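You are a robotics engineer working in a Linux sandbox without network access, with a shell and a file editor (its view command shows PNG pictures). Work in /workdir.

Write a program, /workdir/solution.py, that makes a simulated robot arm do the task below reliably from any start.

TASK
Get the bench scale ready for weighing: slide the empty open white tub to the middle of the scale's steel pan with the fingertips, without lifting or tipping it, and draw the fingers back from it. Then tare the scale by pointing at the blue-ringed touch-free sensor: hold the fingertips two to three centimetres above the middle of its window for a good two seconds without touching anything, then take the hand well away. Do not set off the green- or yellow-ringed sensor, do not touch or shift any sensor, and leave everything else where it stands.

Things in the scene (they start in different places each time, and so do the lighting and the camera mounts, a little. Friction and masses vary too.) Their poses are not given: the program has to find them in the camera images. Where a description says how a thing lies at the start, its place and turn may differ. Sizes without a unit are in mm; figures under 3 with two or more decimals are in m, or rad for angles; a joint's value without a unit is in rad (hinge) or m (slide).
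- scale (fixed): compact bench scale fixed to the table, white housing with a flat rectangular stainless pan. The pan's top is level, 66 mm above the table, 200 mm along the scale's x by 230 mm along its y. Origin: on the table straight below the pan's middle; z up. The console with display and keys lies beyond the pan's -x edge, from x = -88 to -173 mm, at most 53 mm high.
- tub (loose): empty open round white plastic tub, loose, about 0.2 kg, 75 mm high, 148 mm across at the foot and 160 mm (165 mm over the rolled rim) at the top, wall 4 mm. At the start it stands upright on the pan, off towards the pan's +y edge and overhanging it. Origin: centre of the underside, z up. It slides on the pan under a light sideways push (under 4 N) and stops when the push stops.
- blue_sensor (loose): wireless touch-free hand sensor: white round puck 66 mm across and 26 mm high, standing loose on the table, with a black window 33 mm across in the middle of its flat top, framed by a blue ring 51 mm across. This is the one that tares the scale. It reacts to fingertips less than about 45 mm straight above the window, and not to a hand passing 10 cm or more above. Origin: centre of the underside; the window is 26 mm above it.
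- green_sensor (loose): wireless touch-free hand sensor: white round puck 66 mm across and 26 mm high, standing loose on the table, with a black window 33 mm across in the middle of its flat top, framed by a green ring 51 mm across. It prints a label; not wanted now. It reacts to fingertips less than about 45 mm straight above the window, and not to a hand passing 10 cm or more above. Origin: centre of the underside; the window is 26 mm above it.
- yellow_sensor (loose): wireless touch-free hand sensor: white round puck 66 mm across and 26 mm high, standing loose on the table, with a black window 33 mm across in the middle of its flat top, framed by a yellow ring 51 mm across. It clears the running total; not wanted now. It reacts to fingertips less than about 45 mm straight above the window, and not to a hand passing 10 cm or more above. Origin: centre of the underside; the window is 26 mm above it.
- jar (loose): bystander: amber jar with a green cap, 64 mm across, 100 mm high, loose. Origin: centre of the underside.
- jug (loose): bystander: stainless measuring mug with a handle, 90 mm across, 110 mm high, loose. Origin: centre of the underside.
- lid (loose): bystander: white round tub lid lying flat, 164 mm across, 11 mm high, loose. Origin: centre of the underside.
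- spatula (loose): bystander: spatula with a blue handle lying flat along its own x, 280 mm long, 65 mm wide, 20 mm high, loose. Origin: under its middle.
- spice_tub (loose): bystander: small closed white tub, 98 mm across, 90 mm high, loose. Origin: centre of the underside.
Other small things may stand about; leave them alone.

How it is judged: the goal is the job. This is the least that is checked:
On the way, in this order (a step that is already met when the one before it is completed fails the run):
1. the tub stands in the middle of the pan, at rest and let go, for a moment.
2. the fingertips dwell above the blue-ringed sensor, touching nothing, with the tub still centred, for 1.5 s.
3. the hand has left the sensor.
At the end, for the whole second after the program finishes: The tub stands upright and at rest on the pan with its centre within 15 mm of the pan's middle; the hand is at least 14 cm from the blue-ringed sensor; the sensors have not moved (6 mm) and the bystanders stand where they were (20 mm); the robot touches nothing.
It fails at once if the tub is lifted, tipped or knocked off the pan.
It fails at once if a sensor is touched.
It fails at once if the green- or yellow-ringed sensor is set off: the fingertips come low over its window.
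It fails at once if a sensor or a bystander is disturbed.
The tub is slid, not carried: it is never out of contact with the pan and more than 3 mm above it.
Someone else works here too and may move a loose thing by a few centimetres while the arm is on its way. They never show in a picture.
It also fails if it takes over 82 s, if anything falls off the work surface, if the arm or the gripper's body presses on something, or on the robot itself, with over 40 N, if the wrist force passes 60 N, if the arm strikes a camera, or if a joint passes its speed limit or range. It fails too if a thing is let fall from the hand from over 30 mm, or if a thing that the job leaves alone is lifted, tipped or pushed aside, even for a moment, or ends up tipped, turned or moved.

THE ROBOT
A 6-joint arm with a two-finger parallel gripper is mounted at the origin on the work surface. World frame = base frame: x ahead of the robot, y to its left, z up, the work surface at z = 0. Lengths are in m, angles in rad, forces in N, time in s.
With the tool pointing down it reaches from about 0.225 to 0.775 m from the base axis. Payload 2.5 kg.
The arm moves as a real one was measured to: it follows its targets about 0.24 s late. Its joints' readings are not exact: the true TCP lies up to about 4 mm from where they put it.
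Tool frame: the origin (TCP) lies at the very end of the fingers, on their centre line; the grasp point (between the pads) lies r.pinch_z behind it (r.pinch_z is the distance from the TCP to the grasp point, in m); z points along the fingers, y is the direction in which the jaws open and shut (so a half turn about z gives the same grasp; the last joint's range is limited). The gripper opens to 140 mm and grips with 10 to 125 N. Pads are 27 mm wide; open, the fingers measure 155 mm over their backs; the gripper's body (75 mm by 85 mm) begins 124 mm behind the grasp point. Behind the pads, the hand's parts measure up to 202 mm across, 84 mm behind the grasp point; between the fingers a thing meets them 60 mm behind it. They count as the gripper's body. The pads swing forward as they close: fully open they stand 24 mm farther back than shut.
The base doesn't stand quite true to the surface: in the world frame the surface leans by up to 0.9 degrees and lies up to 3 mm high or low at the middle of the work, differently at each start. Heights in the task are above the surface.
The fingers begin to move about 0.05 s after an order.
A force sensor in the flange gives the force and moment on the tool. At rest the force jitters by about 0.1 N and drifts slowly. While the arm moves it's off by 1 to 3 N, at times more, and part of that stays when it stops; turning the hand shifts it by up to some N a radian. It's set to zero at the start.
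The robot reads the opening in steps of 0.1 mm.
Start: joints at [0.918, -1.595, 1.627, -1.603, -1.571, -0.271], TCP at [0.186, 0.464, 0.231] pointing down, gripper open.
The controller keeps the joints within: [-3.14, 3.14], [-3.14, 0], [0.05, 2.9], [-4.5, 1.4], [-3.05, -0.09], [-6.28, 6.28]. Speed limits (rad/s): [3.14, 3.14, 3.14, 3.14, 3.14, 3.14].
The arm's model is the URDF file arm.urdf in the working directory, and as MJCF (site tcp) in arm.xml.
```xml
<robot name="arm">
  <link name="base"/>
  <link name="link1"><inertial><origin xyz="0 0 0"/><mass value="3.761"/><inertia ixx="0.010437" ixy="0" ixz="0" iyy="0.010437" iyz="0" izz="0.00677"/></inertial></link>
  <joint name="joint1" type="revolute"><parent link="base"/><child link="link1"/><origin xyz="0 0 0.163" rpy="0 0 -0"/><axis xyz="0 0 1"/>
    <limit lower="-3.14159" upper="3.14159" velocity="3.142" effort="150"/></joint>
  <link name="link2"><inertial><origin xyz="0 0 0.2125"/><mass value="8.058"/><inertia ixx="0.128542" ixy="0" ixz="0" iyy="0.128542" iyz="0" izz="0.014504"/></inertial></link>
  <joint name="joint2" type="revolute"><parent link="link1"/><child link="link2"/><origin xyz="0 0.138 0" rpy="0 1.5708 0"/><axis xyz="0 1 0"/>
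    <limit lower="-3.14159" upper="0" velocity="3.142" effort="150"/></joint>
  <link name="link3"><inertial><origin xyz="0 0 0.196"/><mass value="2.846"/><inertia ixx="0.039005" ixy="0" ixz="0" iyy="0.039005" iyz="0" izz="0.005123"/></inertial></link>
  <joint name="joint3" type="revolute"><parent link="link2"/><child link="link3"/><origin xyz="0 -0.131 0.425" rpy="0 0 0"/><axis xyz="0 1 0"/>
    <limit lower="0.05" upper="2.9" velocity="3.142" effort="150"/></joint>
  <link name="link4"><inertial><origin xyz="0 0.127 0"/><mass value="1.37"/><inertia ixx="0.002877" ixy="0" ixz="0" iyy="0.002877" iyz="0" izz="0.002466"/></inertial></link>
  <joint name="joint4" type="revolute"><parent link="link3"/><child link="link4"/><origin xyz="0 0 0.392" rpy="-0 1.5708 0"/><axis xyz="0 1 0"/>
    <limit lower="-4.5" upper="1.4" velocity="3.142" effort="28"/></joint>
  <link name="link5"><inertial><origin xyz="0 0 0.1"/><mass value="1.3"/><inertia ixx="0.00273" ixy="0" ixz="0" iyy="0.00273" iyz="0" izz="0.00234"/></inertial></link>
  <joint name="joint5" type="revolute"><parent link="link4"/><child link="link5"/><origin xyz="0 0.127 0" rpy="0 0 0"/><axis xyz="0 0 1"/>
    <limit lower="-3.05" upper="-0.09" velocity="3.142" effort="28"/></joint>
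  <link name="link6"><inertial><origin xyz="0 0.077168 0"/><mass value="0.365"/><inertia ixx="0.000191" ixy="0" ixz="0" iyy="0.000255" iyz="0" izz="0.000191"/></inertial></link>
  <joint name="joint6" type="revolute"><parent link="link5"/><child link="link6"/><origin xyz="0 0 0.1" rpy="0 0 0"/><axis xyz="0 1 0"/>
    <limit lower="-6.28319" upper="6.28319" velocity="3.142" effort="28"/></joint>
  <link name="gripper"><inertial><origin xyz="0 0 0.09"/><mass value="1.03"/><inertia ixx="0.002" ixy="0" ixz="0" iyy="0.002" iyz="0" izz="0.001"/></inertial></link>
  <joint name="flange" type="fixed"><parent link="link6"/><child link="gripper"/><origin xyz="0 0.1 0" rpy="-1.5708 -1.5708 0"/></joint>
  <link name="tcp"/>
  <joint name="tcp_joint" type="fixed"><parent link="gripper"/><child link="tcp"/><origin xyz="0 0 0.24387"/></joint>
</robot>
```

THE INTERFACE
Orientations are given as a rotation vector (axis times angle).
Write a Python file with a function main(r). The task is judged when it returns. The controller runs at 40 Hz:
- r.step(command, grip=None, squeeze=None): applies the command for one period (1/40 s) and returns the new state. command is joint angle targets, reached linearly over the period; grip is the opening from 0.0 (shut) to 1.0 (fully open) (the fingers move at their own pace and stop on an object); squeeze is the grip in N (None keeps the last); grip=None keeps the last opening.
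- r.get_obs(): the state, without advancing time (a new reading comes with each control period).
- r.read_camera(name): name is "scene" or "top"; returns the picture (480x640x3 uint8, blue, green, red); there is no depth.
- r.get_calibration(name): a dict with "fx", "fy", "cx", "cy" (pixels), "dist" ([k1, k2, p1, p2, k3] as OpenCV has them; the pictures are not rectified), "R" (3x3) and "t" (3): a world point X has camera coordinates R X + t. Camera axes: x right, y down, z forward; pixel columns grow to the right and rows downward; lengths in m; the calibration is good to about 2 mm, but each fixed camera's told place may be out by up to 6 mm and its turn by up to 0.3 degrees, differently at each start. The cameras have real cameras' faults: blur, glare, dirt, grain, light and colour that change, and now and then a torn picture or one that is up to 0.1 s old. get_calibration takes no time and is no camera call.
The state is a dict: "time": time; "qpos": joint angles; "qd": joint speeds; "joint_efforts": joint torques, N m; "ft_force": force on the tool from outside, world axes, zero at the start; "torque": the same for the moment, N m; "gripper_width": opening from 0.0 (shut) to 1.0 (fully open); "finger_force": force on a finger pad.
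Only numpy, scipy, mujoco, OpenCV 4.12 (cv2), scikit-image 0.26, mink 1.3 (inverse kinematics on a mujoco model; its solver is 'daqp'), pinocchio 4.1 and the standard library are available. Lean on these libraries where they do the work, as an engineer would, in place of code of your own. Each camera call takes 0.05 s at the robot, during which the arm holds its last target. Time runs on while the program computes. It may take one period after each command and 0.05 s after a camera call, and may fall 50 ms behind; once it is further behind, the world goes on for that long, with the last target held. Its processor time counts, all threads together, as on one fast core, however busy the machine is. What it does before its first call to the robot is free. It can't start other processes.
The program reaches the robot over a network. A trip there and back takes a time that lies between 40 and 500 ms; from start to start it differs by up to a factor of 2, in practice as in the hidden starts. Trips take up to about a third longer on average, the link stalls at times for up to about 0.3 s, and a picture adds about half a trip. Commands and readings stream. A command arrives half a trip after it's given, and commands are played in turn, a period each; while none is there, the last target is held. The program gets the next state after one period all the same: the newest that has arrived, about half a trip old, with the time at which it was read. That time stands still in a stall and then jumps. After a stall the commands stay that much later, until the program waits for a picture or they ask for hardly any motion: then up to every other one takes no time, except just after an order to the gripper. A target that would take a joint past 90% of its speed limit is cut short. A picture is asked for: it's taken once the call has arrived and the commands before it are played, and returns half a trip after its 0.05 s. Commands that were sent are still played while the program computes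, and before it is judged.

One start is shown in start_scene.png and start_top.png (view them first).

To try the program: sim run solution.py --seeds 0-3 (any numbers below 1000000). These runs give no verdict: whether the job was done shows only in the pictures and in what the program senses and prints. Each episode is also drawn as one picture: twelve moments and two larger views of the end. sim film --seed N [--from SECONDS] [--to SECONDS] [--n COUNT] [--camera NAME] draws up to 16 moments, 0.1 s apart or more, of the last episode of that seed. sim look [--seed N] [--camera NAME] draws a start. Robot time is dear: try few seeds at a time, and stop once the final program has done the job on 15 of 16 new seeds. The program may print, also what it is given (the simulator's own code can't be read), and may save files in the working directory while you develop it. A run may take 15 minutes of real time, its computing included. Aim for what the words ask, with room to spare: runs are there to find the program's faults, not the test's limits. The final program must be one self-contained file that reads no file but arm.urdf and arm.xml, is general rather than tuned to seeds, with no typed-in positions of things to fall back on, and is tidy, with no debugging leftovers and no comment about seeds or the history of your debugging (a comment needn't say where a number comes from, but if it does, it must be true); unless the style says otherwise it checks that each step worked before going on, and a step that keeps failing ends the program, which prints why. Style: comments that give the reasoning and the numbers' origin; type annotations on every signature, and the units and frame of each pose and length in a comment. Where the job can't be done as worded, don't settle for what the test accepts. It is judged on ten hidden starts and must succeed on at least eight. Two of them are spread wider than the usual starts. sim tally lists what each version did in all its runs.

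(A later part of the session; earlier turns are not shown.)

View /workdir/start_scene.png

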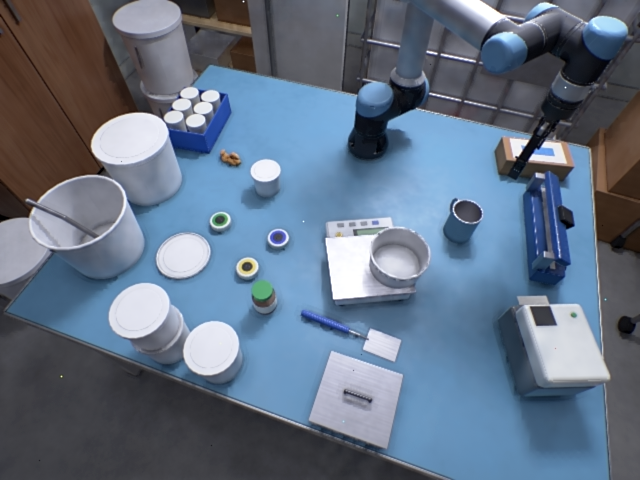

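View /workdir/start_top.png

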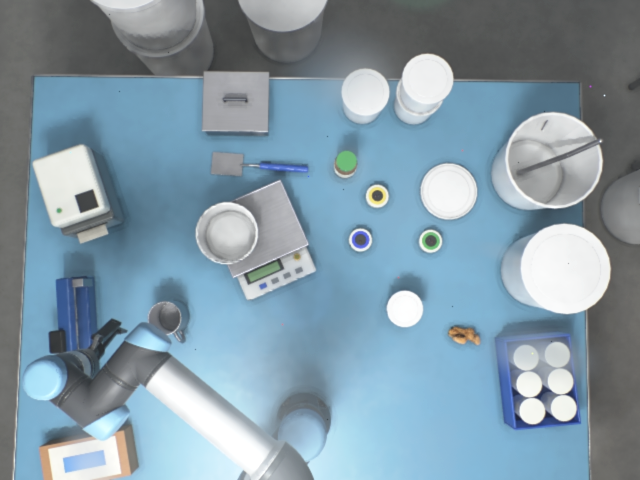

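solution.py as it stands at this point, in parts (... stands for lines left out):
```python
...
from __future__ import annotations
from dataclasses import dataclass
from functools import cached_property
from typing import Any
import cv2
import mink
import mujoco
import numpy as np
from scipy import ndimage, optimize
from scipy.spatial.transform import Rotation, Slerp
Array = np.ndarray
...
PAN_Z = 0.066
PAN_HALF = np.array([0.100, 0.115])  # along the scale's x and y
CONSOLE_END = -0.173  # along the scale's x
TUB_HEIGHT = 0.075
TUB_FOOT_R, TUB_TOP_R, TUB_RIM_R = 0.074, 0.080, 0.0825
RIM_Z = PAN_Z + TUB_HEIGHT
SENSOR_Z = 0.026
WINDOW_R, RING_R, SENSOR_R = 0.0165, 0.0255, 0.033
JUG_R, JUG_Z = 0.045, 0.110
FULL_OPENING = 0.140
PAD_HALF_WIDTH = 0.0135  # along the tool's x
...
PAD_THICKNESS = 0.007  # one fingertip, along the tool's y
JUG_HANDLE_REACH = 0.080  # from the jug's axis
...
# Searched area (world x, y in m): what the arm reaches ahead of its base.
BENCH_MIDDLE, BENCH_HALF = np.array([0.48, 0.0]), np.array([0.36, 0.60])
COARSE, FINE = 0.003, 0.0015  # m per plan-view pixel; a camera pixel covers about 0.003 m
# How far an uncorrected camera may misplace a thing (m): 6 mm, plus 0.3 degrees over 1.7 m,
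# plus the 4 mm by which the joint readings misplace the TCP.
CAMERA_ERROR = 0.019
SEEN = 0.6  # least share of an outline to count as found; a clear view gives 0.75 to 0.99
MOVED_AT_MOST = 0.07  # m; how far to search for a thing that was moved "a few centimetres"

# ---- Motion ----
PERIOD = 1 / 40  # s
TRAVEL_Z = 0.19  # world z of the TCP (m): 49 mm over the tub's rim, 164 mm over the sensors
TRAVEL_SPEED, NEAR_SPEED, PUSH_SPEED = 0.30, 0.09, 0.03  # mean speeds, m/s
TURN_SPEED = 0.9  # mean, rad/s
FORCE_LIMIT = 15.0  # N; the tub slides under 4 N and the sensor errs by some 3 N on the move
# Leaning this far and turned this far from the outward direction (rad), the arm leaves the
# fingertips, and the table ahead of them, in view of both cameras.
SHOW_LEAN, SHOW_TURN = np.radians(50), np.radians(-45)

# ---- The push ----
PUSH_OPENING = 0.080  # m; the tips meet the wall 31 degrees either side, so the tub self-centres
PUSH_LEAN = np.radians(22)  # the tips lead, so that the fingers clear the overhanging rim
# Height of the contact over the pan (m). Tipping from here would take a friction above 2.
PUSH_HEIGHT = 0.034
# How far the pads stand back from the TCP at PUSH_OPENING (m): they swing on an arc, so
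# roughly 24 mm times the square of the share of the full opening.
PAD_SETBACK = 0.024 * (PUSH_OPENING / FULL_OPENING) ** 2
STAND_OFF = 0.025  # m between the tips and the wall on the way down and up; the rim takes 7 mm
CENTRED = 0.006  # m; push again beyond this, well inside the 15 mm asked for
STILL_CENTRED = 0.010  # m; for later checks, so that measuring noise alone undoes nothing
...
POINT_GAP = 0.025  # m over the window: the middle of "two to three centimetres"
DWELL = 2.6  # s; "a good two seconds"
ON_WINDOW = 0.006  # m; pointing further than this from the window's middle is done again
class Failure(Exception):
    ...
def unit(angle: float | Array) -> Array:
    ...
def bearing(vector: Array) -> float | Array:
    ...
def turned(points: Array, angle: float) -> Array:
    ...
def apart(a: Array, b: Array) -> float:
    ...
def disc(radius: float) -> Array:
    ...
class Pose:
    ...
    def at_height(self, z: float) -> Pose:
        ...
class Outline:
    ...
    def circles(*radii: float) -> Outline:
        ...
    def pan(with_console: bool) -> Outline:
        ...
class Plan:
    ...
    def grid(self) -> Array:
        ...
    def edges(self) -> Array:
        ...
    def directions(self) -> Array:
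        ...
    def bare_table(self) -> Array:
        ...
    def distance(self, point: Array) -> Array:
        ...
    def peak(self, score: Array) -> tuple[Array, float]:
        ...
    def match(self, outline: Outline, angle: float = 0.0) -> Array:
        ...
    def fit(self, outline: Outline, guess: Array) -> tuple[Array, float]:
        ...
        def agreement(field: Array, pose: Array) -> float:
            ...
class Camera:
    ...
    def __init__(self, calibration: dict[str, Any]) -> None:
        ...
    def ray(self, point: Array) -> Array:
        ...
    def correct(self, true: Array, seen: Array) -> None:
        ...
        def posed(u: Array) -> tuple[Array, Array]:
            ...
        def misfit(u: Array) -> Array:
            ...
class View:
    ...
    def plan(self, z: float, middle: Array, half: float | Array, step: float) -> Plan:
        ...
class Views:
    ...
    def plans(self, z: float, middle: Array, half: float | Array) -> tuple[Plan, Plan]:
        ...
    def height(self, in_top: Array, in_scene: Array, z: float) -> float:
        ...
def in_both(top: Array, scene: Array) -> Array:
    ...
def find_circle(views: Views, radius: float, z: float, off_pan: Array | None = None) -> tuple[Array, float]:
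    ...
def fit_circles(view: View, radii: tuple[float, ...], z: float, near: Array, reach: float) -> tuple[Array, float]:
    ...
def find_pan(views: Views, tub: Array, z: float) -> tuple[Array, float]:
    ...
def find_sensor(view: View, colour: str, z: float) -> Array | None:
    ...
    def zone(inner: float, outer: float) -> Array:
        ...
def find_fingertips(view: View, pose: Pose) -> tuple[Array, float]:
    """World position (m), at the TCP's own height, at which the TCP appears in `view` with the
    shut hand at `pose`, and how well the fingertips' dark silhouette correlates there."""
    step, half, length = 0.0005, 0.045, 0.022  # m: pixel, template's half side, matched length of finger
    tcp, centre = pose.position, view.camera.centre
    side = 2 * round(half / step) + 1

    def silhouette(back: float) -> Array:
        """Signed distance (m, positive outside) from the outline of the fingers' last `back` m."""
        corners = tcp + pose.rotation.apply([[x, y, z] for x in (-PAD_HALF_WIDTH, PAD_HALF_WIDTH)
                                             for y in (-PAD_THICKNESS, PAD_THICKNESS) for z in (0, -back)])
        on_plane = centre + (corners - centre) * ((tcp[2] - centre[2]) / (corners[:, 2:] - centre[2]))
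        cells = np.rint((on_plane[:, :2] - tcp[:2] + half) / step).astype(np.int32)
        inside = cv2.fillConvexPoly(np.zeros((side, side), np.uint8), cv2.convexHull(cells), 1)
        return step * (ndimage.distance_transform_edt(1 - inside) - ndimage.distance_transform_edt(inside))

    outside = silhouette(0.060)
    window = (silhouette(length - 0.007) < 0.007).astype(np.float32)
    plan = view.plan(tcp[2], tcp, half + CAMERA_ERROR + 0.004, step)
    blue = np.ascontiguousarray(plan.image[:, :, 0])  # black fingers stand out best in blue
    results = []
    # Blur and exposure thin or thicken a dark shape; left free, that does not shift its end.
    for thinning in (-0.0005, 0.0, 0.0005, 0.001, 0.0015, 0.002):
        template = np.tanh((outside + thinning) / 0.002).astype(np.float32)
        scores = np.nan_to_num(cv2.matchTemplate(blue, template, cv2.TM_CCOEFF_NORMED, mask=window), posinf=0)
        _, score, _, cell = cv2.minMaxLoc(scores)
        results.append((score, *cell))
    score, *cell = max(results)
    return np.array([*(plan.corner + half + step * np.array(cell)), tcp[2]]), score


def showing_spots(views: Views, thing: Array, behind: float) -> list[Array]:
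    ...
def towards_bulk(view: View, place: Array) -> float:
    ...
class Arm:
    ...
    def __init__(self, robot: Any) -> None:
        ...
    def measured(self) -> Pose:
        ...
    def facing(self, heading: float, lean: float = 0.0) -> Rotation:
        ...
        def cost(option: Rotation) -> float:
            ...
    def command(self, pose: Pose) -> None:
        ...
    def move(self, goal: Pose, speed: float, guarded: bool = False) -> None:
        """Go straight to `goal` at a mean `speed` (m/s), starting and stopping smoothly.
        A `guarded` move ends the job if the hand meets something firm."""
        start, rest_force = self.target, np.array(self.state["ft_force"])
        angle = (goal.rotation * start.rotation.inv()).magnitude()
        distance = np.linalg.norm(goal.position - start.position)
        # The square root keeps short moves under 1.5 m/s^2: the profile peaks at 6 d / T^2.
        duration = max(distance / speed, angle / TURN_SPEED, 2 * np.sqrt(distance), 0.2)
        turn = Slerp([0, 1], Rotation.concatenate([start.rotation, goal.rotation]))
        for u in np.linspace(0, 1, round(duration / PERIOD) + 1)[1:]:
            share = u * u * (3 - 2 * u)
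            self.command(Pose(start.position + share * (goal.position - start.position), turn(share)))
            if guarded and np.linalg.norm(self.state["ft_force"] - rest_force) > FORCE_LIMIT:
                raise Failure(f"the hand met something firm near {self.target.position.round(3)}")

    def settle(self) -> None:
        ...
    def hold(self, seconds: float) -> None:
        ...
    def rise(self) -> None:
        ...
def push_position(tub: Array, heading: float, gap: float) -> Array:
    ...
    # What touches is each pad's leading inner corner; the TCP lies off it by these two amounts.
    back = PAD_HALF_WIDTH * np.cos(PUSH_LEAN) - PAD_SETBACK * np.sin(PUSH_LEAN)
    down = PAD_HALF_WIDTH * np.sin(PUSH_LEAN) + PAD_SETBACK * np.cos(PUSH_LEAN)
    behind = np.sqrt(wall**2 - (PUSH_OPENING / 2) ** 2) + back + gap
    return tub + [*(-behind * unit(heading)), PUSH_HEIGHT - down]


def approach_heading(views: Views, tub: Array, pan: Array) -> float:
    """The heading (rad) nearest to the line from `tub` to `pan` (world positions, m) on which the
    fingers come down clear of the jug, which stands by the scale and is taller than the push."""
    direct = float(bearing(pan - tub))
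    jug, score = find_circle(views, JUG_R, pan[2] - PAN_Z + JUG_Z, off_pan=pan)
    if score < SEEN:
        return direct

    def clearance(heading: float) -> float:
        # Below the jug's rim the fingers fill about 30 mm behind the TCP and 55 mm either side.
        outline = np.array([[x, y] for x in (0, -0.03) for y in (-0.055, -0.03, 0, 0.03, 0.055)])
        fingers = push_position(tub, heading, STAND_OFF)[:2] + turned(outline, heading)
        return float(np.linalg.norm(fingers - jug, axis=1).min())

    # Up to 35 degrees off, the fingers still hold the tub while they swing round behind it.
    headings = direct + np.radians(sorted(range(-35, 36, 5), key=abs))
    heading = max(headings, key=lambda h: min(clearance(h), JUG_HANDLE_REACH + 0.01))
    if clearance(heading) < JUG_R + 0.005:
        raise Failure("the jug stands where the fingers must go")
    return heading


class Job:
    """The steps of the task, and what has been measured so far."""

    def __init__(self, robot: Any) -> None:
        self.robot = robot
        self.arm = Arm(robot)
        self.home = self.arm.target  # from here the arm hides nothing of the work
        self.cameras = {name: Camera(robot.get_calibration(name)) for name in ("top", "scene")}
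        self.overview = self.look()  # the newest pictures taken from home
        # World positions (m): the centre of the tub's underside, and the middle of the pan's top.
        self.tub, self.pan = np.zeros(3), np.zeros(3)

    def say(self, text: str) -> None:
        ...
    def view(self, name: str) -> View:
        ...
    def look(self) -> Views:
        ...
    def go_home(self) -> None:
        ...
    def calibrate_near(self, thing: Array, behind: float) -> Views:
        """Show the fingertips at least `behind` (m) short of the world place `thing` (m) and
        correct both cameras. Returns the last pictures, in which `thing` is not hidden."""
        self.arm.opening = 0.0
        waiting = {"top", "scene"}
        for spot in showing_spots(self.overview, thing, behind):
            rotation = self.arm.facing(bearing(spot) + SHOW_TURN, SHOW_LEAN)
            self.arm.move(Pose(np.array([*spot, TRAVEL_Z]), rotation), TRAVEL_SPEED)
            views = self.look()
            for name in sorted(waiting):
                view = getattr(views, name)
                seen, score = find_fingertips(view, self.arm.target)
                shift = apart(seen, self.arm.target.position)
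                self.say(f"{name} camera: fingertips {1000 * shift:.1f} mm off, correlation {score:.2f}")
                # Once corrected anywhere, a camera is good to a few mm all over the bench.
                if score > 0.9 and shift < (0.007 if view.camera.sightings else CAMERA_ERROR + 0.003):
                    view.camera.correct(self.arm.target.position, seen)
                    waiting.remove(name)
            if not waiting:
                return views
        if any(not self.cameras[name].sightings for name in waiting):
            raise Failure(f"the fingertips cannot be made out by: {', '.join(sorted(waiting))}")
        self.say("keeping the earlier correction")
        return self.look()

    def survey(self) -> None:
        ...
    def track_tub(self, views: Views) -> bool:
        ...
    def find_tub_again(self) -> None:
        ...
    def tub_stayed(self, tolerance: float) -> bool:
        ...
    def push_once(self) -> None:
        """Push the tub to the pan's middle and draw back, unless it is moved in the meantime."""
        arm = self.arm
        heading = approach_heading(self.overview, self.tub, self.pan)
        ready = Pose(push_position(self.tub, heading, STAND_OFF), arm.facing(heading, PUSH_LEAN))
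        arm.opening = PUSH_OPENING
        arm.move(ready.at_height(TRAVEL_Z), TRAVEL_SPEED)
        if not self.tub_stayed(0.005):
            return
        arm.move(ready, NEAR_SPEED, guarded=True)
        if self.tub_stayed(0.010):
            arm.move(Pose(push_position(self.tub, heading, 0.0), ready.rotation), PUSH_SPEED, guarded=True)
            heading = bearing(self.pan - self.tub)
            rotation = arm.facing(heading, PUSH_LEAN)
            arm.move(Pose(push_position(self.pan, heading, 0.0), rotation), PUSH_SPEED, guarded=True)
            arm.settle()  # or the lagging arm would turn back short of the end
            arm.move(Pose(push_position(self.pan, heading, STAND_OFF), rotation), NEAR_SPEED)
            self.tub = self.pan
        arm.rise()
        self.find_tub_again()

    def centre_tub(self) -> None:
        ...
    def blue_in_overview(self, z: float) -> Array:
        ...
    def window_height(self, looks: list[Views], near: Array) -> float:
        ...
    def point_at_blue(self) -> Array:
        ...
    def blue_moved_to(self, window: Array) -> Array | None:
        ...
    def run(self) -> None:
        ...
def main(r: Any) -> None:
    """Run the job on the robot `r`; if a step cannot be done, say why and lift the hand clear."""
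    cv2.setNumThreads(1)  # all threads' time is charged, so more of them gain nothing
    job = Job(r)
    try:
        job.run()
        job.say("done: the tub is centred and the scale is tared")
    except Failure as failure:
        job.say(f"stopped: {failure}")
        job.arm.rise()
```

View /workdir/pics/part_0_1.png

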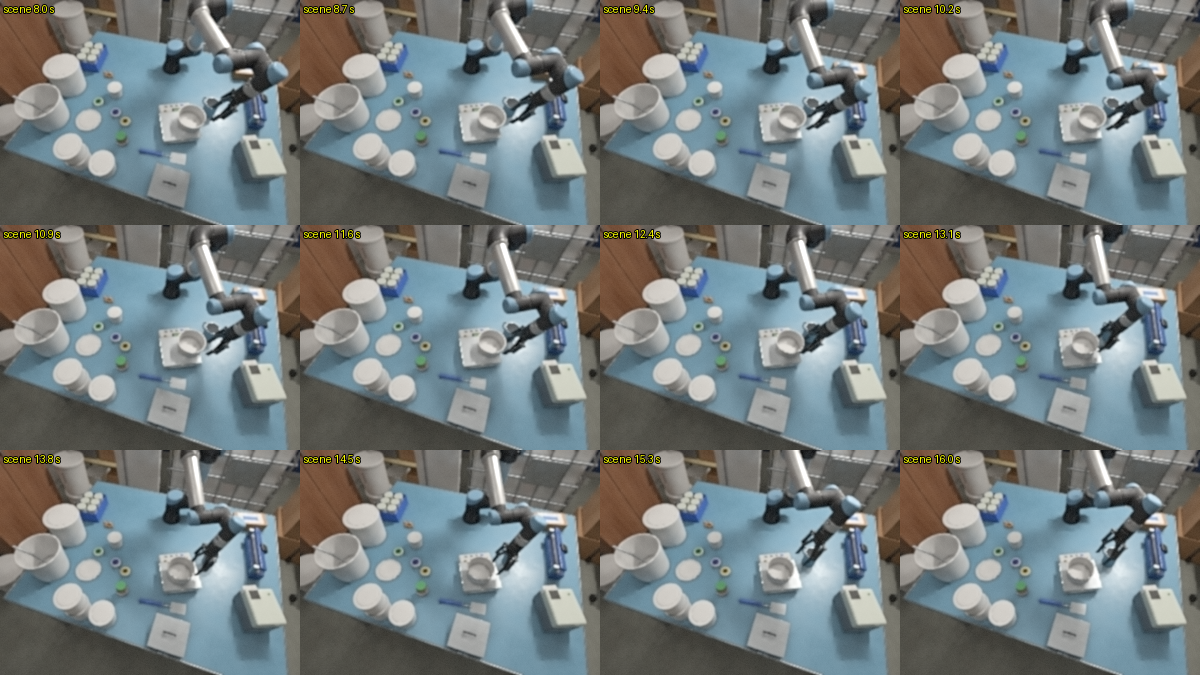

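```bash
cd /workdir; python - <<'E'
s=open('solution.py').read()
s=s.replace('''            rotation = arm.facing(heading, PUSH_LEAN)
            arm.move(Pose(push_position(self.pan, heading, 0.0), rotation), PUSH_SPEED, guarded=True)
''','''            rotation = arm.facing(heading, PUSH_LEAN)
            # Any swing round the jug is over by half way, so the rest seats the tub between the tips.
            for goal in ((self.tub + self.pan) / 2, self.pan):
                arm.move(Pose(push_position(goal, heading, 0.0), rotation), PUSH_SPEED, guarded=True)
''')
open('solution.py','w').write(s)
E
cat > dev/tail.py <<'E'

import pickle
LOG={'tips':[],'dwell':[]}
_ff=find_fingertips
def find_fingertips(view,pose):
    out=_ff(view,pose); c=view.camera
    LOG['tips'].append((view.image.astype('u1'),dict(fx=c.lens[0,0],fy=c.lens[1,1],cx=c.lens[0,2],cy=c.lens[1,2],dist=c.distortion,R=c.told_rotation,t=-c.told_rotation@c.told_centre),pose.position,pose.rotation.as_matrix(),out))
    return out
_wh=Job.window_height
def wh(self,looks,near):
    LOG['looks']=[(v.top.image.astype('u1'),v.scene.image.astype('u1')) for v in looks]; LOG['pan']=self.pan
    return _wh(self,looks,near)
Job.window_height=wh
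_pb=Job.point_at_blue
def pb(self):
    arm=self.arm; h=arm.hold
    def hold(t):
        LOG['dwell'].append((self.view('scene').image.astype('u1'),arm.target.position,arm.target.rotation.as_matrix())); h(t-.6)
    arm.hold=hold
    w=_pb(self); arm.hold=h; LOG['w']=w
    pl=self.overview.top.plan(0,w,.25,COARSE); d=cv2.distanceTransform(pl.bare_table,cv2.DIST_L2,5)*COARSE
    spot,_=pl.peak(np.where(d>.045,-pl.distance(w),-9)); z=w[2]-SENSOR_Z
    P=Pose(np.array([*spot,z+.006]),arm.target.rotation)
    arm.move(P.at_height(TRAVEL_Z),.3);arm.move(P,.1);arm.settle();arm.hold(.5);f=arm.state['ft_force'][2]
    while arm.state['ft_force'][2]-f<2.5 and arm.target.position[2]>z-.008: arm.command(arm.target.at_height(arm.target.position[2]-.001*PERIOD))
    zt=arm.measured().position[2]; LOG['zt']=zt; LOG['spot']=spot
    print('TOUCH %.0f mm away: gap was %.1f mm'%(apart(spot,w)*1e3,(w[2]+POINT_GAP-zt-SENSOR_Z)*1e3))
    arm.rise()
    pickle.dump(LOG,open('/workdir/dev/g_%d.pkl'%(w[0]*1e6),'wb'))
    raise Failure('measurement over')
Job.point_at_blue=pb
E
cat solution.py dev/tail.py > dev/gt.py; sim run dev/gt.py --seeds 0,3,8,11,19,21
```

```text
seed 0: ran (41.06 s, 1.0 s of it while the program computed)
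  peaks (forces smoothed over 0.04 s; joint_speed as a share of its limit): {'wrist_N': 7.78, 'joint_speed': 0.57}
  printed:
      4.0 s  scene camera: fingertips 6.2 mm off, correlation 0.99
      4.0 s  top camera: fingertips 7.5 mm off, correlation 0.99
      4.0 s  pan at [0.536  0.1237 0.0701], tub at [0.5653 0.1974 0.0701]
     18.6 s  tub 2.4 mm from the pan's middle
     22.3 s  scene camera: fingertips 3.0 mm off, correlation 0.99
     22.3 s  top camera: fingertips 3.2 mm off, correlation 0.91
     22.3 s  blue window at [ 0.42   -0.275   0.0246]
    TOUCH 77 mm away: gap was 22.3 mm
     39.6 s  stopped: measurement over
seed 3: ran (41.15 s, 1.33 s of it while the program computed)
  peaks (forces smoothed over 0.04 s; joint_speed as a share of its limit): {'wrist_N': 4.99, 'joint_speed': 0.45}
  printed:
      3.8 s  scene camera: fingertips 5.3 mm off, correlation 0.97
      3.8 s  top camera: fingertips 5.7 mm off, correlation 0.98
      3.8 s  pan at [0.5477 0.1353 0.065 ], tub at [0.4971 0.1964 0.065 ]
     17.2 s  tub 1.3 mm from the pan's middle
     20.9 s  scene camera: fingertips 1.8 mm off, correlation 0.99
     20.9 s  top camera: fingertips 2.5 mm off, correlation 0.93
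     20.9 s  blue window at [ 0.5178 -0.416   0.0207]
    TOUCH 76 mm away: gap was 24.0 mm
     39.7 s  stopped: measurement over
seed 8: ran (42.38 s, 1.08 s of it while the program computed)
  peaks (forces smoothed over 0.04 s; joint_speed as a share of its limit): {'wrist_N': 6.99, 'joint_speed': 0.53}
  printed:
      3.3 s  scene camera: fingertips 13.3 mm off, correlation 0.98
      3.3 s  top camera: fingertips 5.3 mm off, correlation 0.98
      3.3 s  pan at [0.5171 0.1804 0.0671], tub at [0.5188 0.2447 0.0671]
     15.8 s  tub 2.1 mm from the pan's middle
     18.9 s  scene camera: fingertips 5.6 mm off, correlation 0.99
     18.9 s  top camera: fingertips 2.9 mm off, correlation 0.90
     21.1 s  top camera: fingertips 2.9 mm off, correlation 0.92
     21.1 s  blue window at [ 0.4323 -0.204   0.0271]
    TOUCH 77 mm away: gap was 25.8 mm
     41.0 s  stopped: measurement over
seed 11: ran (39.78 s, 1.0 s of it while the program computed)
  peaks (forces smoothed over 0.04 s; joint_speed as a share of its limit): {'wrist_N': 5.91, 'joint_speed': 0.49}
  printed:
      3.4 s  scene camera: fingertips 5.4 mm off, correlation 0.98
      3.4 s  top camera: fingertips 5.1 mm off, correlation 0.95
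      3.4 s  pan at [0.5042 0.1421 0.0609], tub at [0.4929 0.2203 0.0609]
     16.5 s  tub 2.8 mm from the pan's middle
     20.0 s  scene camera: fingertips 0.7 mm off, correlation 0.98
     20.0 s  top camera: fingertips 3.2 mm off, correlation 0.92
     20.0 s  blue window at [ 0.4738 -0.3549  0.0236]
    TOUCH 76 mm away: gap was 24.2 mm
     38.4 s  stopped: measurement over
seed 19: ran (45.28 s, 1.44 s of it while the program computed)
  peaks (forces smoothed over 0.04 s; joint_speed as a share of its limit): {'wrist_N': 5.82, 'joint_speed': 0.52}
  printed:
      3.5 s  scene camera: fingertips 2.1 mm off, correlation 0.99
      3.5 s  top camera: fingertips 6.7 mm off, correlation 0.97
      3.5 s  pan at [0.5223 0.1754 0.0693], tub at [0.5187 0.2461 0.0693]
     16.6 s  tub 1.2 mm from the pan's middle
     20.6 s  scene camera: fingertips 1.4 mm off, correlation 0.96
     20.6 s  top camera: fingertips 2.1 mm off, correlation 0.87
     23.2 s  top camera: fingertips 2.1 mm off, correlation 0.91
     23.2 s  blue window at [ 0.3952 -0.4678  0.0239]
    TOUCH 73 mm away: gap was 26.4 mm
     43.9 s  stopped: measurement over
seed 21: ran (47.88 s, 1.21 s of it while the program computed)
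  peaks (forces smoothed over 0.04 s; joint_speed as a share of its limit): {'wrist_N': 12.54, 'joint_speed': 0.48}
  printed:
      4.0 s  scene camera: fingertips 2.1 mm off, correlation 0.97
      4.0 s  top camera: fingertips 10.7 mm off, correlation 0.99
      4.0 s  pan at [0.5471 0.1521 0.0655], tub at [0.5638 0.23   0.0655]
     18.5 s  tub 2.2 mm from the pan's middle
     23.0 s  scene camera: fingertips 1.6 mm off, correlation 0.98
     23.0 s  top camera: fingertips 3.5 mm off, correlation 0.84
     25.8 s  top camera: fingertips 3.5 mm off, correlation 0.87
     28.4 s  top camera: fingertips 3.0 mm off, correlation 0.86
     28.4 s  keeping the earlier correction
     29.9 s  blue window at [ 0.5062 -0.5019  0.0249]
     45.4 s  stopped: the hand does not settle at [ 0.454 -0.449  0.005]
seed 0 drawn, picture: /workdir/pics/film_39_0.png
seed 3 drawn, picture: /workdir/pics/film_39_3.png
seed 8 drawn, picture: /workdir/pics/film_39_8.png
seed 11 drawn, picture: /workdir/pics/film_39_11.png
seed 19 drawn, picture: /workdir/pics/film_39_19.png
seed 21 drawn, picture: /workdir/pics/film_39_21.png
6 run
```

```bash
cd /workdir; cat > dev/t5.py <<'E'
import sys,pickle,glob; sys.path.insert(0,'.')
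from solution import *
rows=[]
for f in sorted(glob.glob('dev/g_*.pkl')):
    L=pickle.load(open(f,'rb'));row=[]
    for im,cal,p,R,out in L['tips'][:4]:
        v=View(im.astype('f'),Camera(cal));pose=Pose(p,Rotation.from_matrix(R));s,sc=find_fingertips(v,pose)
        pl=v.plan(p[2],s,.045,.00025);I=(255*(pl.image/pl.image.max())**.7).astype('u1');c=v.camera.centre
        X=s+pose.rotation.apply([[x,y,z] for x in(-.0135,.0135) for y in(-.007,.007) for z in(0,-.06)]);X=c+(X-c)*((p[2]-c[2])/(X[:,2:]-c[2]))
        cv2.polylines(I,[cv2.convexHull(((X[:,:2]-pl.corner)/pl.step).astype('i4'))],True,(0,0,255));cv2.putText(I,'%.2f'%sc,(5,20),0,.7,(0,255,255));row.append(I)
    rows.append(np.hstack(row))
cv2.imwrite('dev/z.png',np.vstack(rows))
E
python dev/t5.py
```

View /workdir/dev/z.png

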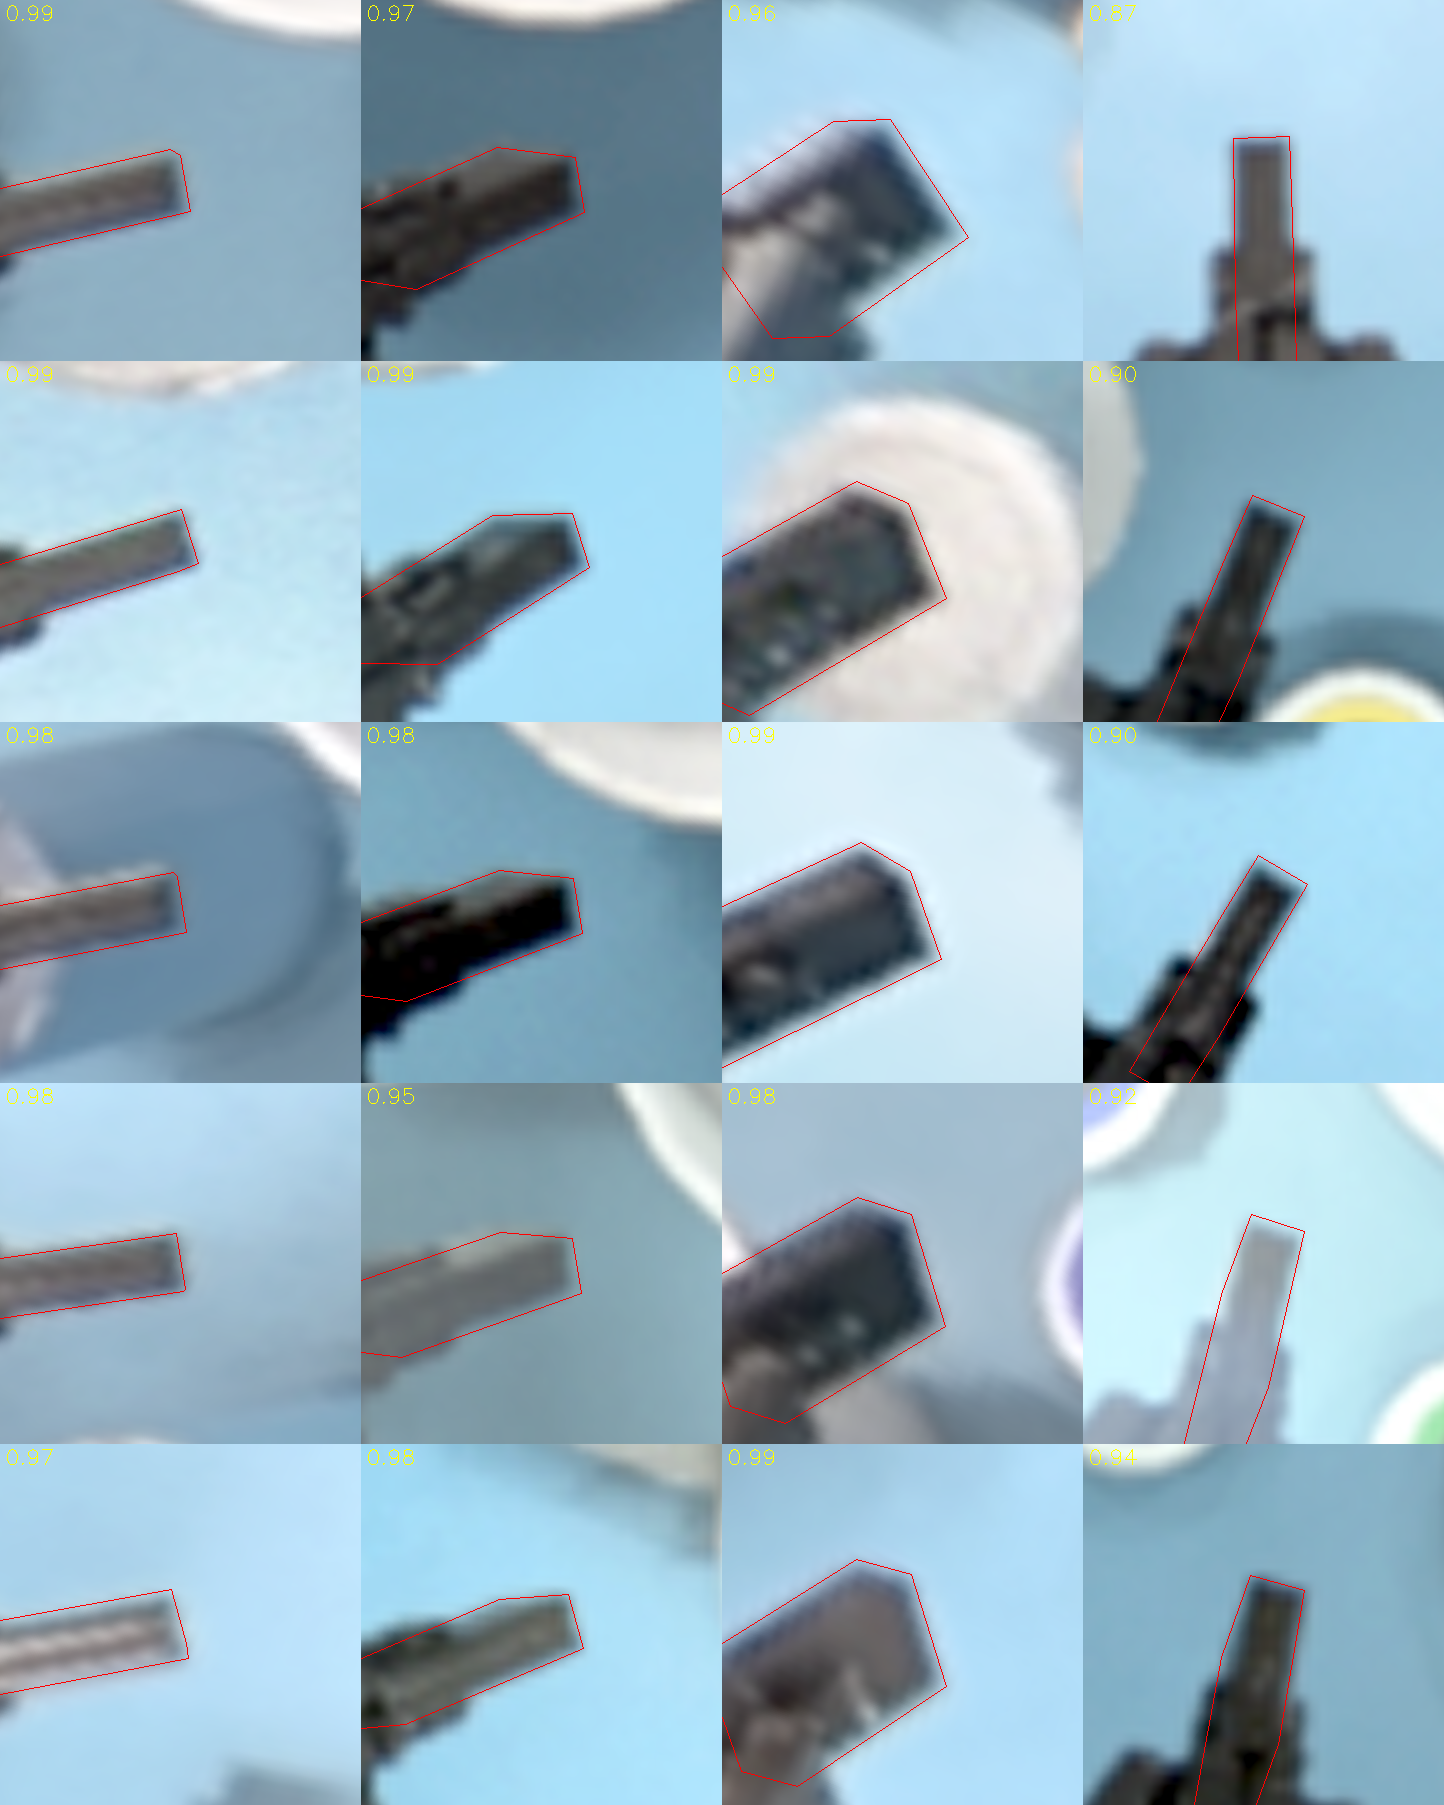

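```bash
cd /workdir; python - <<'E'
s=open('solution.py').read()
a=s.index("    step, half, length = 0.0005");b=s.index("    plan = view.plan(tcp[2], tcp, half + CAMERA_ERROR")
s=s[:a]+'''    step, half = 0.0005, 0.036  # m: the template's pixel and half side
    tcp, centre = pose.position, view.camera.centre
    # The shut pads form a block; cast it from the camera onto the TCP's level.
    corners = tcp + pose.rotation.apply([[x, y, z] for z in (0, -0.05) for x in (-PAD_HALF_WIDTH, PAD_HALF_WIDTH)
                                         for y in (-PAD_THICKNESS, PAD_THICKNESS)])
    cast = (centre + (corners - centre) * ((tcp[2] - centre[2]) / (corners[:, 2:] - centre[2])) - tcp)[:, :2]
    rows, columns = np.indices((2 * round(half / step) + 1,) * 2)
    inside = np.zeros(rows.shape, np.uint8)
    cv2.fillConvexPoly(inside, cv2.convexHull(np.rint((cast + half) / step).astype(np.int32)), 1)
    outside = step * (ndimage.distance_transform_edt(1 - inside) - ndimage.distance_transform_edt(inside))
    # Only the foremost 20 mm and a 7 mm margin are matched: further back the wider links show.
    forward = unit(bearing(-cast[4:].mean(axis=0)))
    from_end = (cast @ forward).max() - (step * np.dstack([columns, rows]) - half) @ forward
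    window = ((outside < 0.007) & (from_end < 0.020)).astype(np.float32)
'''+s[b:]
open('solution.py','w').write(s)
E
cat > dev/t6.py <<'E'
import sys,pickle,glob; sys.path.insert(0,'.')
from solution import *
np.set_printoptions(precision=1,suppress=True,sign=' ',floatmode='fixed')
for f in sorted(glob.glob('dev/g_*.pkl')):
    L=pickle.load(open(f,'rb'));C={};o=[]
    for im,cal,p,R,out in L['tips'][:4]:
        n='top' if cal['fx']>500 else 'scene';c=C.setdefault(n,Camera(cal))
        s,sc=find_fingertips(View(im.astype('f'),c),Pose(p,Rotation.from_matrix(R)));c.correct(p,s);o.append(f'{n} {(s-p)[:2]*1e3} {sc:.2f}')
    j=Job.__new__(Job);j.pan=L['pan']
    z=j.window_height([Views(View(a.astype('f'),C['top']),View(b.astype('f'),C['scene'])) for a,b in L['looks']],L['w'])
    im,p,R=L['dwell'][0];s,sc=find_fingertips(View(im.astype('f'),C['scene']),Pose(p,Rotation.from_matrix(R)))
    print(*o,'gap %.1f'%((z+.025-L['zt']-.026)*1e3),f'dwell {(s-p)[:2]*1e3} {sc:.2f}',sep=' | ')
E
python dev/t6.py; python dev/t5.py; python - <<'E'
import sys,pickle,glob; sys.path.insert(0,'.')
from solution import *
T=[]
for f in sorted(glob.glob('dev/g_*.pkl')):
    L=pickle.load(open(f,'rb'));im,p,R=L['dwell'][0];c=Camera(L['tips'][0][1])
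    u=c.lens@c.rotation@(p-c.centre);u=u[:2]/u[2]
    T.append(cv2.resize(cv2.getRectSubPix(im,(110,150),(u[0],u[1]-40)),None,fx=3.5,fy=3.5,interpolation=cv2.INTER_CUBIC))
cv2.imwrite('dev/z.png',np.hstack(T))
E
```

View /workdir/dev/z.png

```text
scene [-2.5  1.0] 0.99 | top [ 5.5  4.5] 0.97 | scene [-1.0  0.5] 0.97 | top [ 0.0  2.5] 0.99 | gap 24.9 | dwell [ 22.5  18.0] 0.87
scene [-6.0 -1.5] 0.99 | top [ 7.5 -0.5] 0.99 | scene [-2.5  0.0] 0.99 | top [-3.5  2.0] 0.99 | gap 23.2 | dwell [ 18.5  13.5] 0.92
scene [13.0 -3.0] 0.98 | top [ 4.0 -3.5] 0.98 | scene [-5.0 -2.5] 0.99 | top [-3.5  0.0] 1.00 | gap 25.8 | dwell [-1.0 -1.0] 0.90
scene [-2.0 -5.0] 0.97 | top [-6.0 -1.0] 0.96 | scene [-0.5  0.0] 0.99 | top [-1.0 -2.0] 0.99 | gap 23.8 | dwell [-4.5 -4.0] 0.76
scene [ 4.0 -3.5] 0.98 | top [ 1.5 -5.5] 0.99 | scene [-2.0  1.5] 0.99 | top [-1.5 -1.5] 0.99 | gap 23.2 | dwell [ 14.5  12.5] 0.91
```

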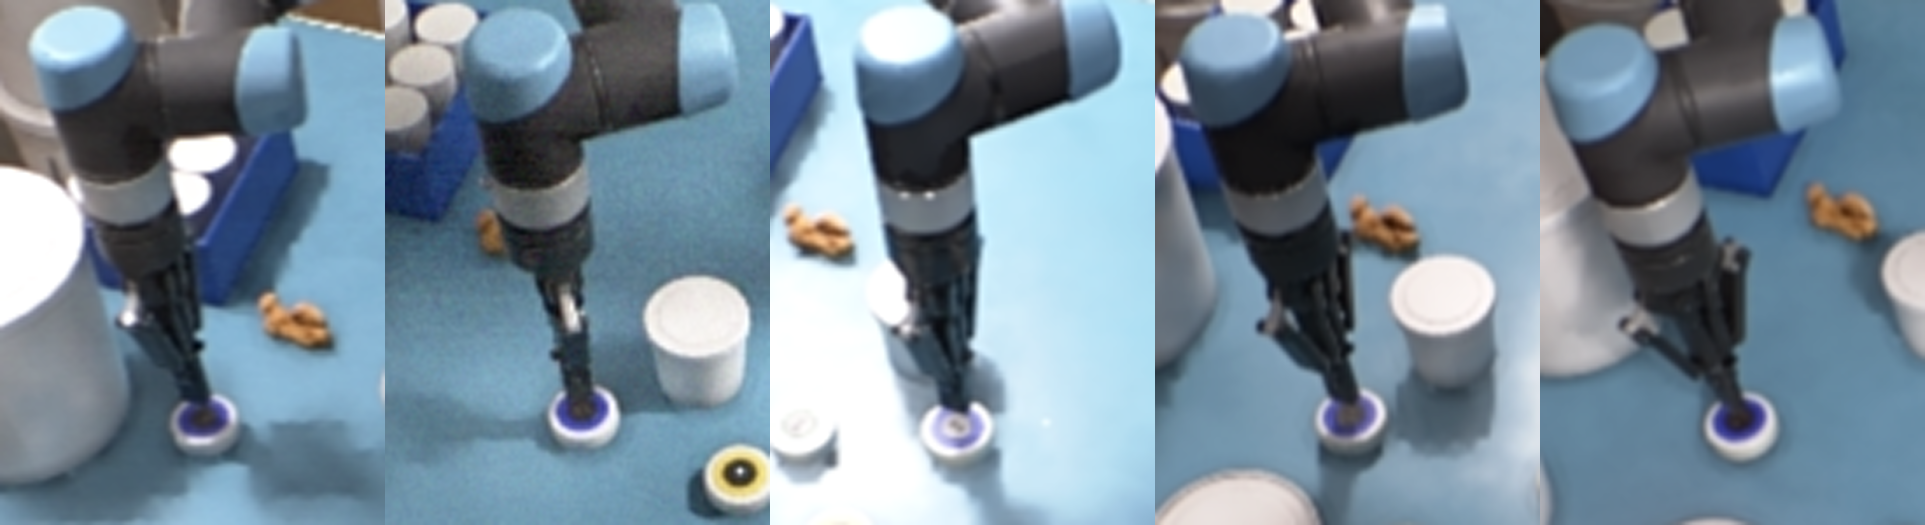

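```bash
cd /workdir; sim film --seed 21 --from 34 --to 44 --n 4 --camera scene; python - <<'E'
import sys,pickle; sys.path.insert(0,'.')
from solution import *
for s in (21,19,4):
  d=pickle.load(open(f'dev/s{s}.pkl','rb'))
  V=Views(*[View(np.median(d[c],0).astype('f'),Camera(d[c+'_cal'])) for c in('top','scene')])
  for mid in ([.42,-.68],[.7,-.66]):
    best=[]
    for z in np.arange(.18,.40,.01):
      a,b=V.plans(z,np.array(mid),.24)
      for r in np.arange(.105,.145,.003):
        o=Outline.circles(r);p,sc=a.peak(a.match(o)+cv2.dilate(b.match(o),disc(.006)));best.append((round(sc,2),round(z,2),round(r,3),*p.round(3)))
    print(s,[list(map(float,x)) for x in sorted(best)[-2:]])
E
```

View /workdir/pics/film_39_21.png

```text
picture: /workdir/pics/part_1_21.png
21 [[1.92, 0.23, 0.114, 0.429, -0.647], [1.93, 0.22, 0.114, 0.429, -0.65]]
21 [[1.82, 0.22, 0.123, 0.706, -0.624], [1.84, 0.21, 0.126, 0.706, -0.63]]
19 [[1.96, 0.21, 0.111, 0.426, -0.65], [1.96, 0.22, 0.111, 0.426, -0.647]]
19 [[1.88, 0.2, 0.123, 0.703, -0.633], [1.89, 0.21, 0.123, 0.7, -0.63]]
4 [[1.94, 0.22, 0.114, 0.414, -0.656], [1.96, 0.21, 0.114, 0.414, -0.659]]
4 [[1.83, 0.21, 0.126, 0.694, -0.636], [1.86, 0.2, 0.126, 0.694, -0.639]]
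```

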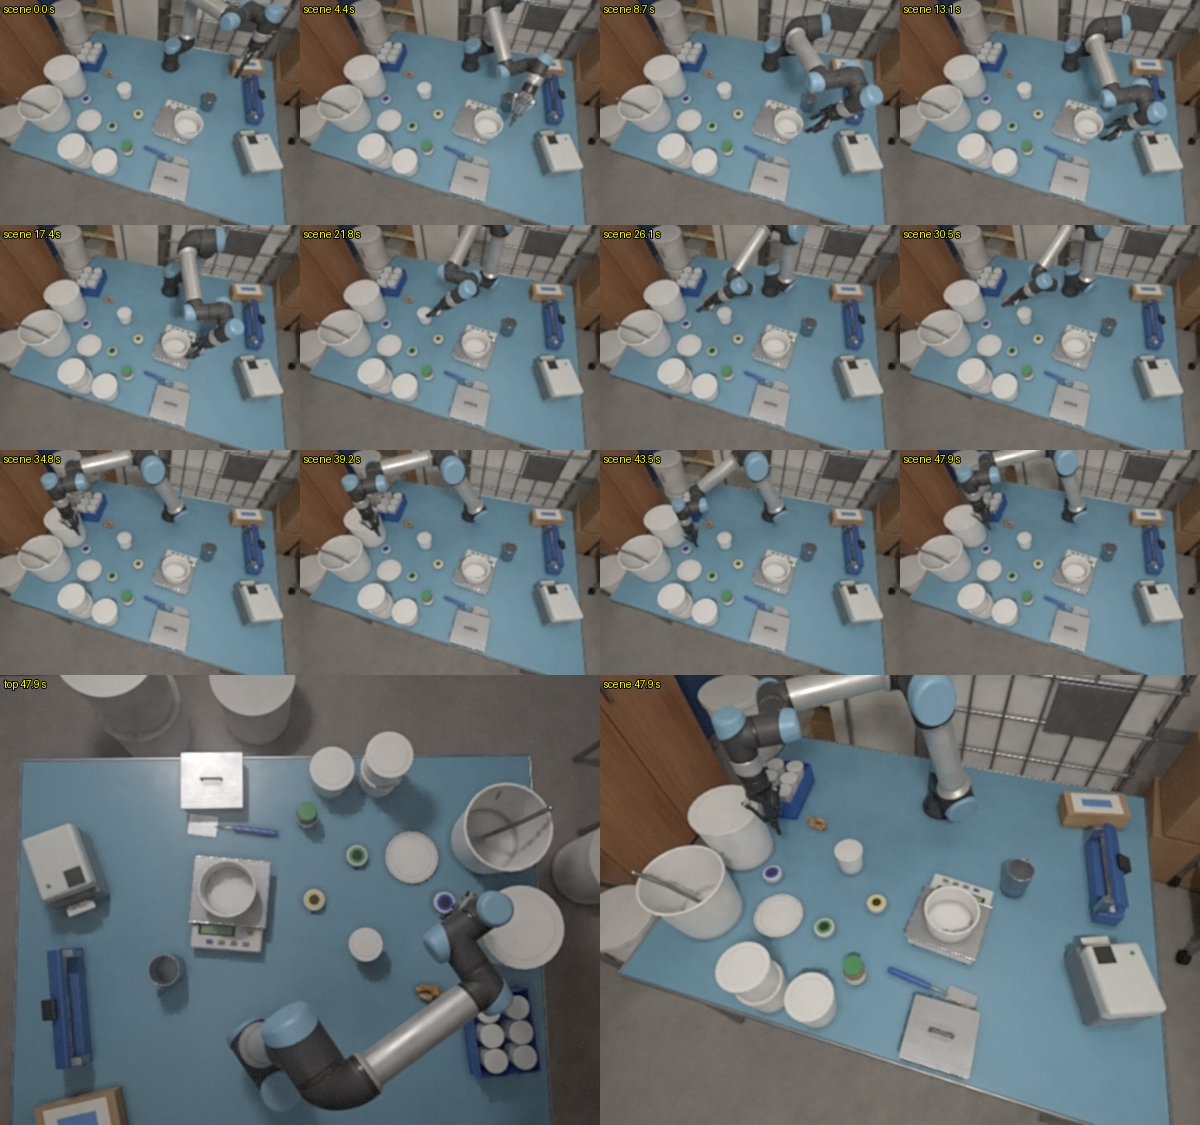

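```bash
cd /workdir; python - <<'E'
s=open('solution.py').read()
def rep(a,b):
    global s
    assert s.count(a)==1,a
    s=s.replace(a,b)
rep('''PUSH_LEAN = np.radians(22)  # the tips lead, so that the fingers clear the overhanging rim
''','''PUSH_LEAN = np.radians(16)  # rad; the tips lead, since the rim overhangs the contact by 10 degrees
''')
rep('''TURN_SPEED = 0.9  # mean, rad/s
''','''TURN_SPEED = 0.9  # mean, rad/s
JOINT_SPEED = 1.6  # rad/s; half the joints' limit
WRIST_TO_TCP = 0.344  # m, along the tool's z, from the URDF
WRIST_REACH = 0.79  # m from the base axis; at TRAVEL_Z the elbow is then still bent by about 0.5 rad
''')
rep('''        for u in np.linspace(0, 1, round(duration / PERIOD) + 1)[1:]:
            share = u * u * (3 - 2 * u)
            self.command(Pose(start.position + share * (goal.position - start.position), turn(share)))
''','''        u, pace = 0.0, 1.0
        while u < 1:
            u = min(1.0, u + pace * PERIOD / duration)
            share, joints = min(1.0, u * u * (3 - 2 * u)), self.commanded.q
            self.command(Pose(start.position + share * (goal.position - start.position), turn(share)))
            # Close to the base or at full stretch, a steady TCP takes fast joints: slow down there.
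            fastest = np.abs(self.commanded.q - joints).max() / PERIOD
            pace = min(1.0, pace * JOINT_SPEED / max(fastest, 1e-6))
''')
a=s.index('def approach_heading');b=s.index('class Job')
s=s[:a]+'''def approach_heading(views: Views, tub: Array, pan: Array) -> float:
    """The heading (rad) nearest to the line from `tub` to `pan` (world positions, m) that the arm
    reaches and on which the fingers come down clear of the jug, which is taller than the push."""
    jug, score = find_circle(views, JUG_R, pan[2] - PAN_Z + JUG_Z, off_pan=pan)

    def in_reach(heading: float) -> bool:
        wrist = push_position(tub, heading, STAND_OFF)[:2] - WRIST_TO_TCP * np.sin(PUSH_LEAN) * unit(heading)
        return bool(np.linalg.norm(wrist) < WRIST_REACH)

    def clearance(heading: float) -> float:
        # Below the jug's rim the fingers fill about 30 mm behind the TCP and 55 mm either side.
        outline = np.array([[x, y] for x in (0, -0.03) for y in (-0.055, -0.03, 0, 0.03, 0.055)])
        fingers = push_position(tub, heading, STAND_OFF)[:2] + turned(outline, heading)
        return float(np.linalg.norm(fingers - jug, axis=1).min()) if score > SEEN else np.inf

    # Up to 35 degrees off, the fingers still hold the tub while they swing round behind it.
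    headings = bearing(pan - tub) + np.radians(sorted(range(-35, 36, 5), key=abs))
    usable = [heading for heading in headings if in_reach(heading) and clearance(heading) > JUG_R + 0.005]
    if not usable:
        raise Failure("the fingers cannot get behind the tub: the jug is in the way or it is too far")
    # The handle may point anywhere, so take the first heading that clears it too, else the roomiest.
    return max(usable, key=lambda heading: min(clearance(heading), JUG_HANDLE_REACH + 0.01))


'''+s[b:]
rep('''shift < (0.007 if''','''shift < (0.010 if''')
rep('''if score > 0.9 and''','''if score > TIPS_SEEN and''')
rep('''MOVED_AT_MOST =''','''TIPS_SEEN = 0.92  # least correlation with the fingertips; on a plain background it is 0.96 or more
MOVED_AT_MOST =''')
rep("# Any swing round the jug is over by half way,","# Any swing is over by half way,")
rep("done: the tub is centred and the scale is tared","done: the tub is centred and the fingertips were held over the tare sensor")
rep('''        self.overview = self.look()  # the newest pictures taken from home
''','''        self.overview = Views(self.view("top"), self.view("scene"))  # the newest pictures from home
''')
open('solution.py','w').write(s)
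E
cat solution.py dev/tail.py > dev/gt.py; sim run dev/gt.py --seeds 21,22,9,18
```

```text
seed 21: ran (42.42 s, 1.0 s of it while the program computed)
  peaks (forces smoothed over 0.04 s; joint_speed as a share of its limit): {'wrist_N': 5.27, 'joint_speed': 0.49}
  printed:
      3.9 s  scene camera: fingertips 2.1 mm off, correlation 0.97
      3.9 s  top camera: fingertips 10.7 mm off, correlation 0.99
      3.9 s  pan at [0.5471 0.152  0.0655], tub at [0.5638 0.23   0.0655]
     18.3 s  tub 2.4 mm from the pan's middle
     22.8 s  scene camera: fingertips 1.1 mm off, correlation 0.98
     22.8 s  top camera: fingertips 3.5 mm off, correlation 0.99
     22.8 s  blue window at [ 0.5095 -0.5011  0.0293]
    TOUCH 72 mm away: gap was 23.2 mm
     41.0 s  stopped: measurement over
seed 22: ran (39.19 s, 1.23 s of it while the program computed)
  peaks (forces smoothed over 0.04 s; joint_speed as a share of its limit): {'wrist_N': 5.36, 'joint_speed': 0.48}
  printed:
      3.6 s  scene camera: fingertips 2.2 mm off, correlation 0.98
      3.6 s  top camera: fingertips 3.0 mm off, correlation 0.99
      3.6 s  pan at [0.5214 0.1185 0.0658], tub at [0.5008 0.195  0.0658]
     17.0 s  tub 4.9 mm from the pan's middle
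     20.8 s  scene camera: fingertips 6.4 mm off, correlation 0.98
     20.8 s  top camera: fingertips 3.5 mm off, correlation 0.99
     20.8 s  blue window at [ 0.4891 -0.4566  0.0241]
    TOUCH 75 mm away: gap was 22.4 mm
     37.8 s  stopped: measurement over
seed 9: ran (70.64 s, 1.17 s of it while the program computed)
  peaks (forces smoothed over 0.04 s; joint_speed as a share of its limit): {'wrist_N': 5.6, 'joint_speed': 0.45}
  printed:
      4.0 s  scene camera: fingertips 1.8 mm off, correlation 0.99
      4.0 s  top camera: fingertips 10.0 mm off, correlation 0.99
      4.0 s  pan at [0.5031 0.1778 0.0634], tub at [0.4824 0.245  0.0634]
     18.8 s  tub 7.9 mm from the pan's middle
     34.7 s  tub 55.4 mm from the pan's middle
     48.5 s  tub 2.0 mm from the pan's middle
     53.0 s  scene camera: fingertips 1.1 mm off, correlation 0.98
     53.0 s  top camera: fingertips 2.5 mm off, correlation 0.99
     53.0 s  blue window at [ 0.6862 -0.1805  0.0208]
    TOUCH 77 mm away: gap was 20.4 mm
     69.2 s  stopped: measurement over
seed 18: ran (47.15 s, 1.26 s of it while the program computed)
  peaks (forces smoothed over 0.04 s; joint_speed as a share of its limit): {'wrist_N': 8.25, 'joint_speed': 0.49}
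  printed:
      3.9 s  scene camera: fingertips 9.0 mm off, correlation 0.99
      3.9 s  top camera: fingertips 5.1 mm off, correlation 0.98
      3.9 s  pan at [0.5203 0.1612 0.0587], tub at [0.5539 0.2245 0.0587]
     22.1 s  tub 0.8 mm from the pan's middle
     26.5 s  scene camera: fingertips 3.6 mm off, correlation 0.99
     26.5 s  top camera: fingertips 5.3 mm off, correlation 0.99
     26.5 s  blue window at [ 0.3614 -0.287   0.0252]
    TOUCH 75 mm away: gap was 24.2 mm
     45.7 s  stopped: measurement over
seed 9 drawn, picture: /workdir/pics/film_43_9.png
seed 18 drawn, picture: /workdir/pics/film_43_18.png
seed 21 drawn, picture: /workdir/pics/film_43_21.png
seed 22 drawn, picture: /workdir/pics/film_43_22.png
4 run
```

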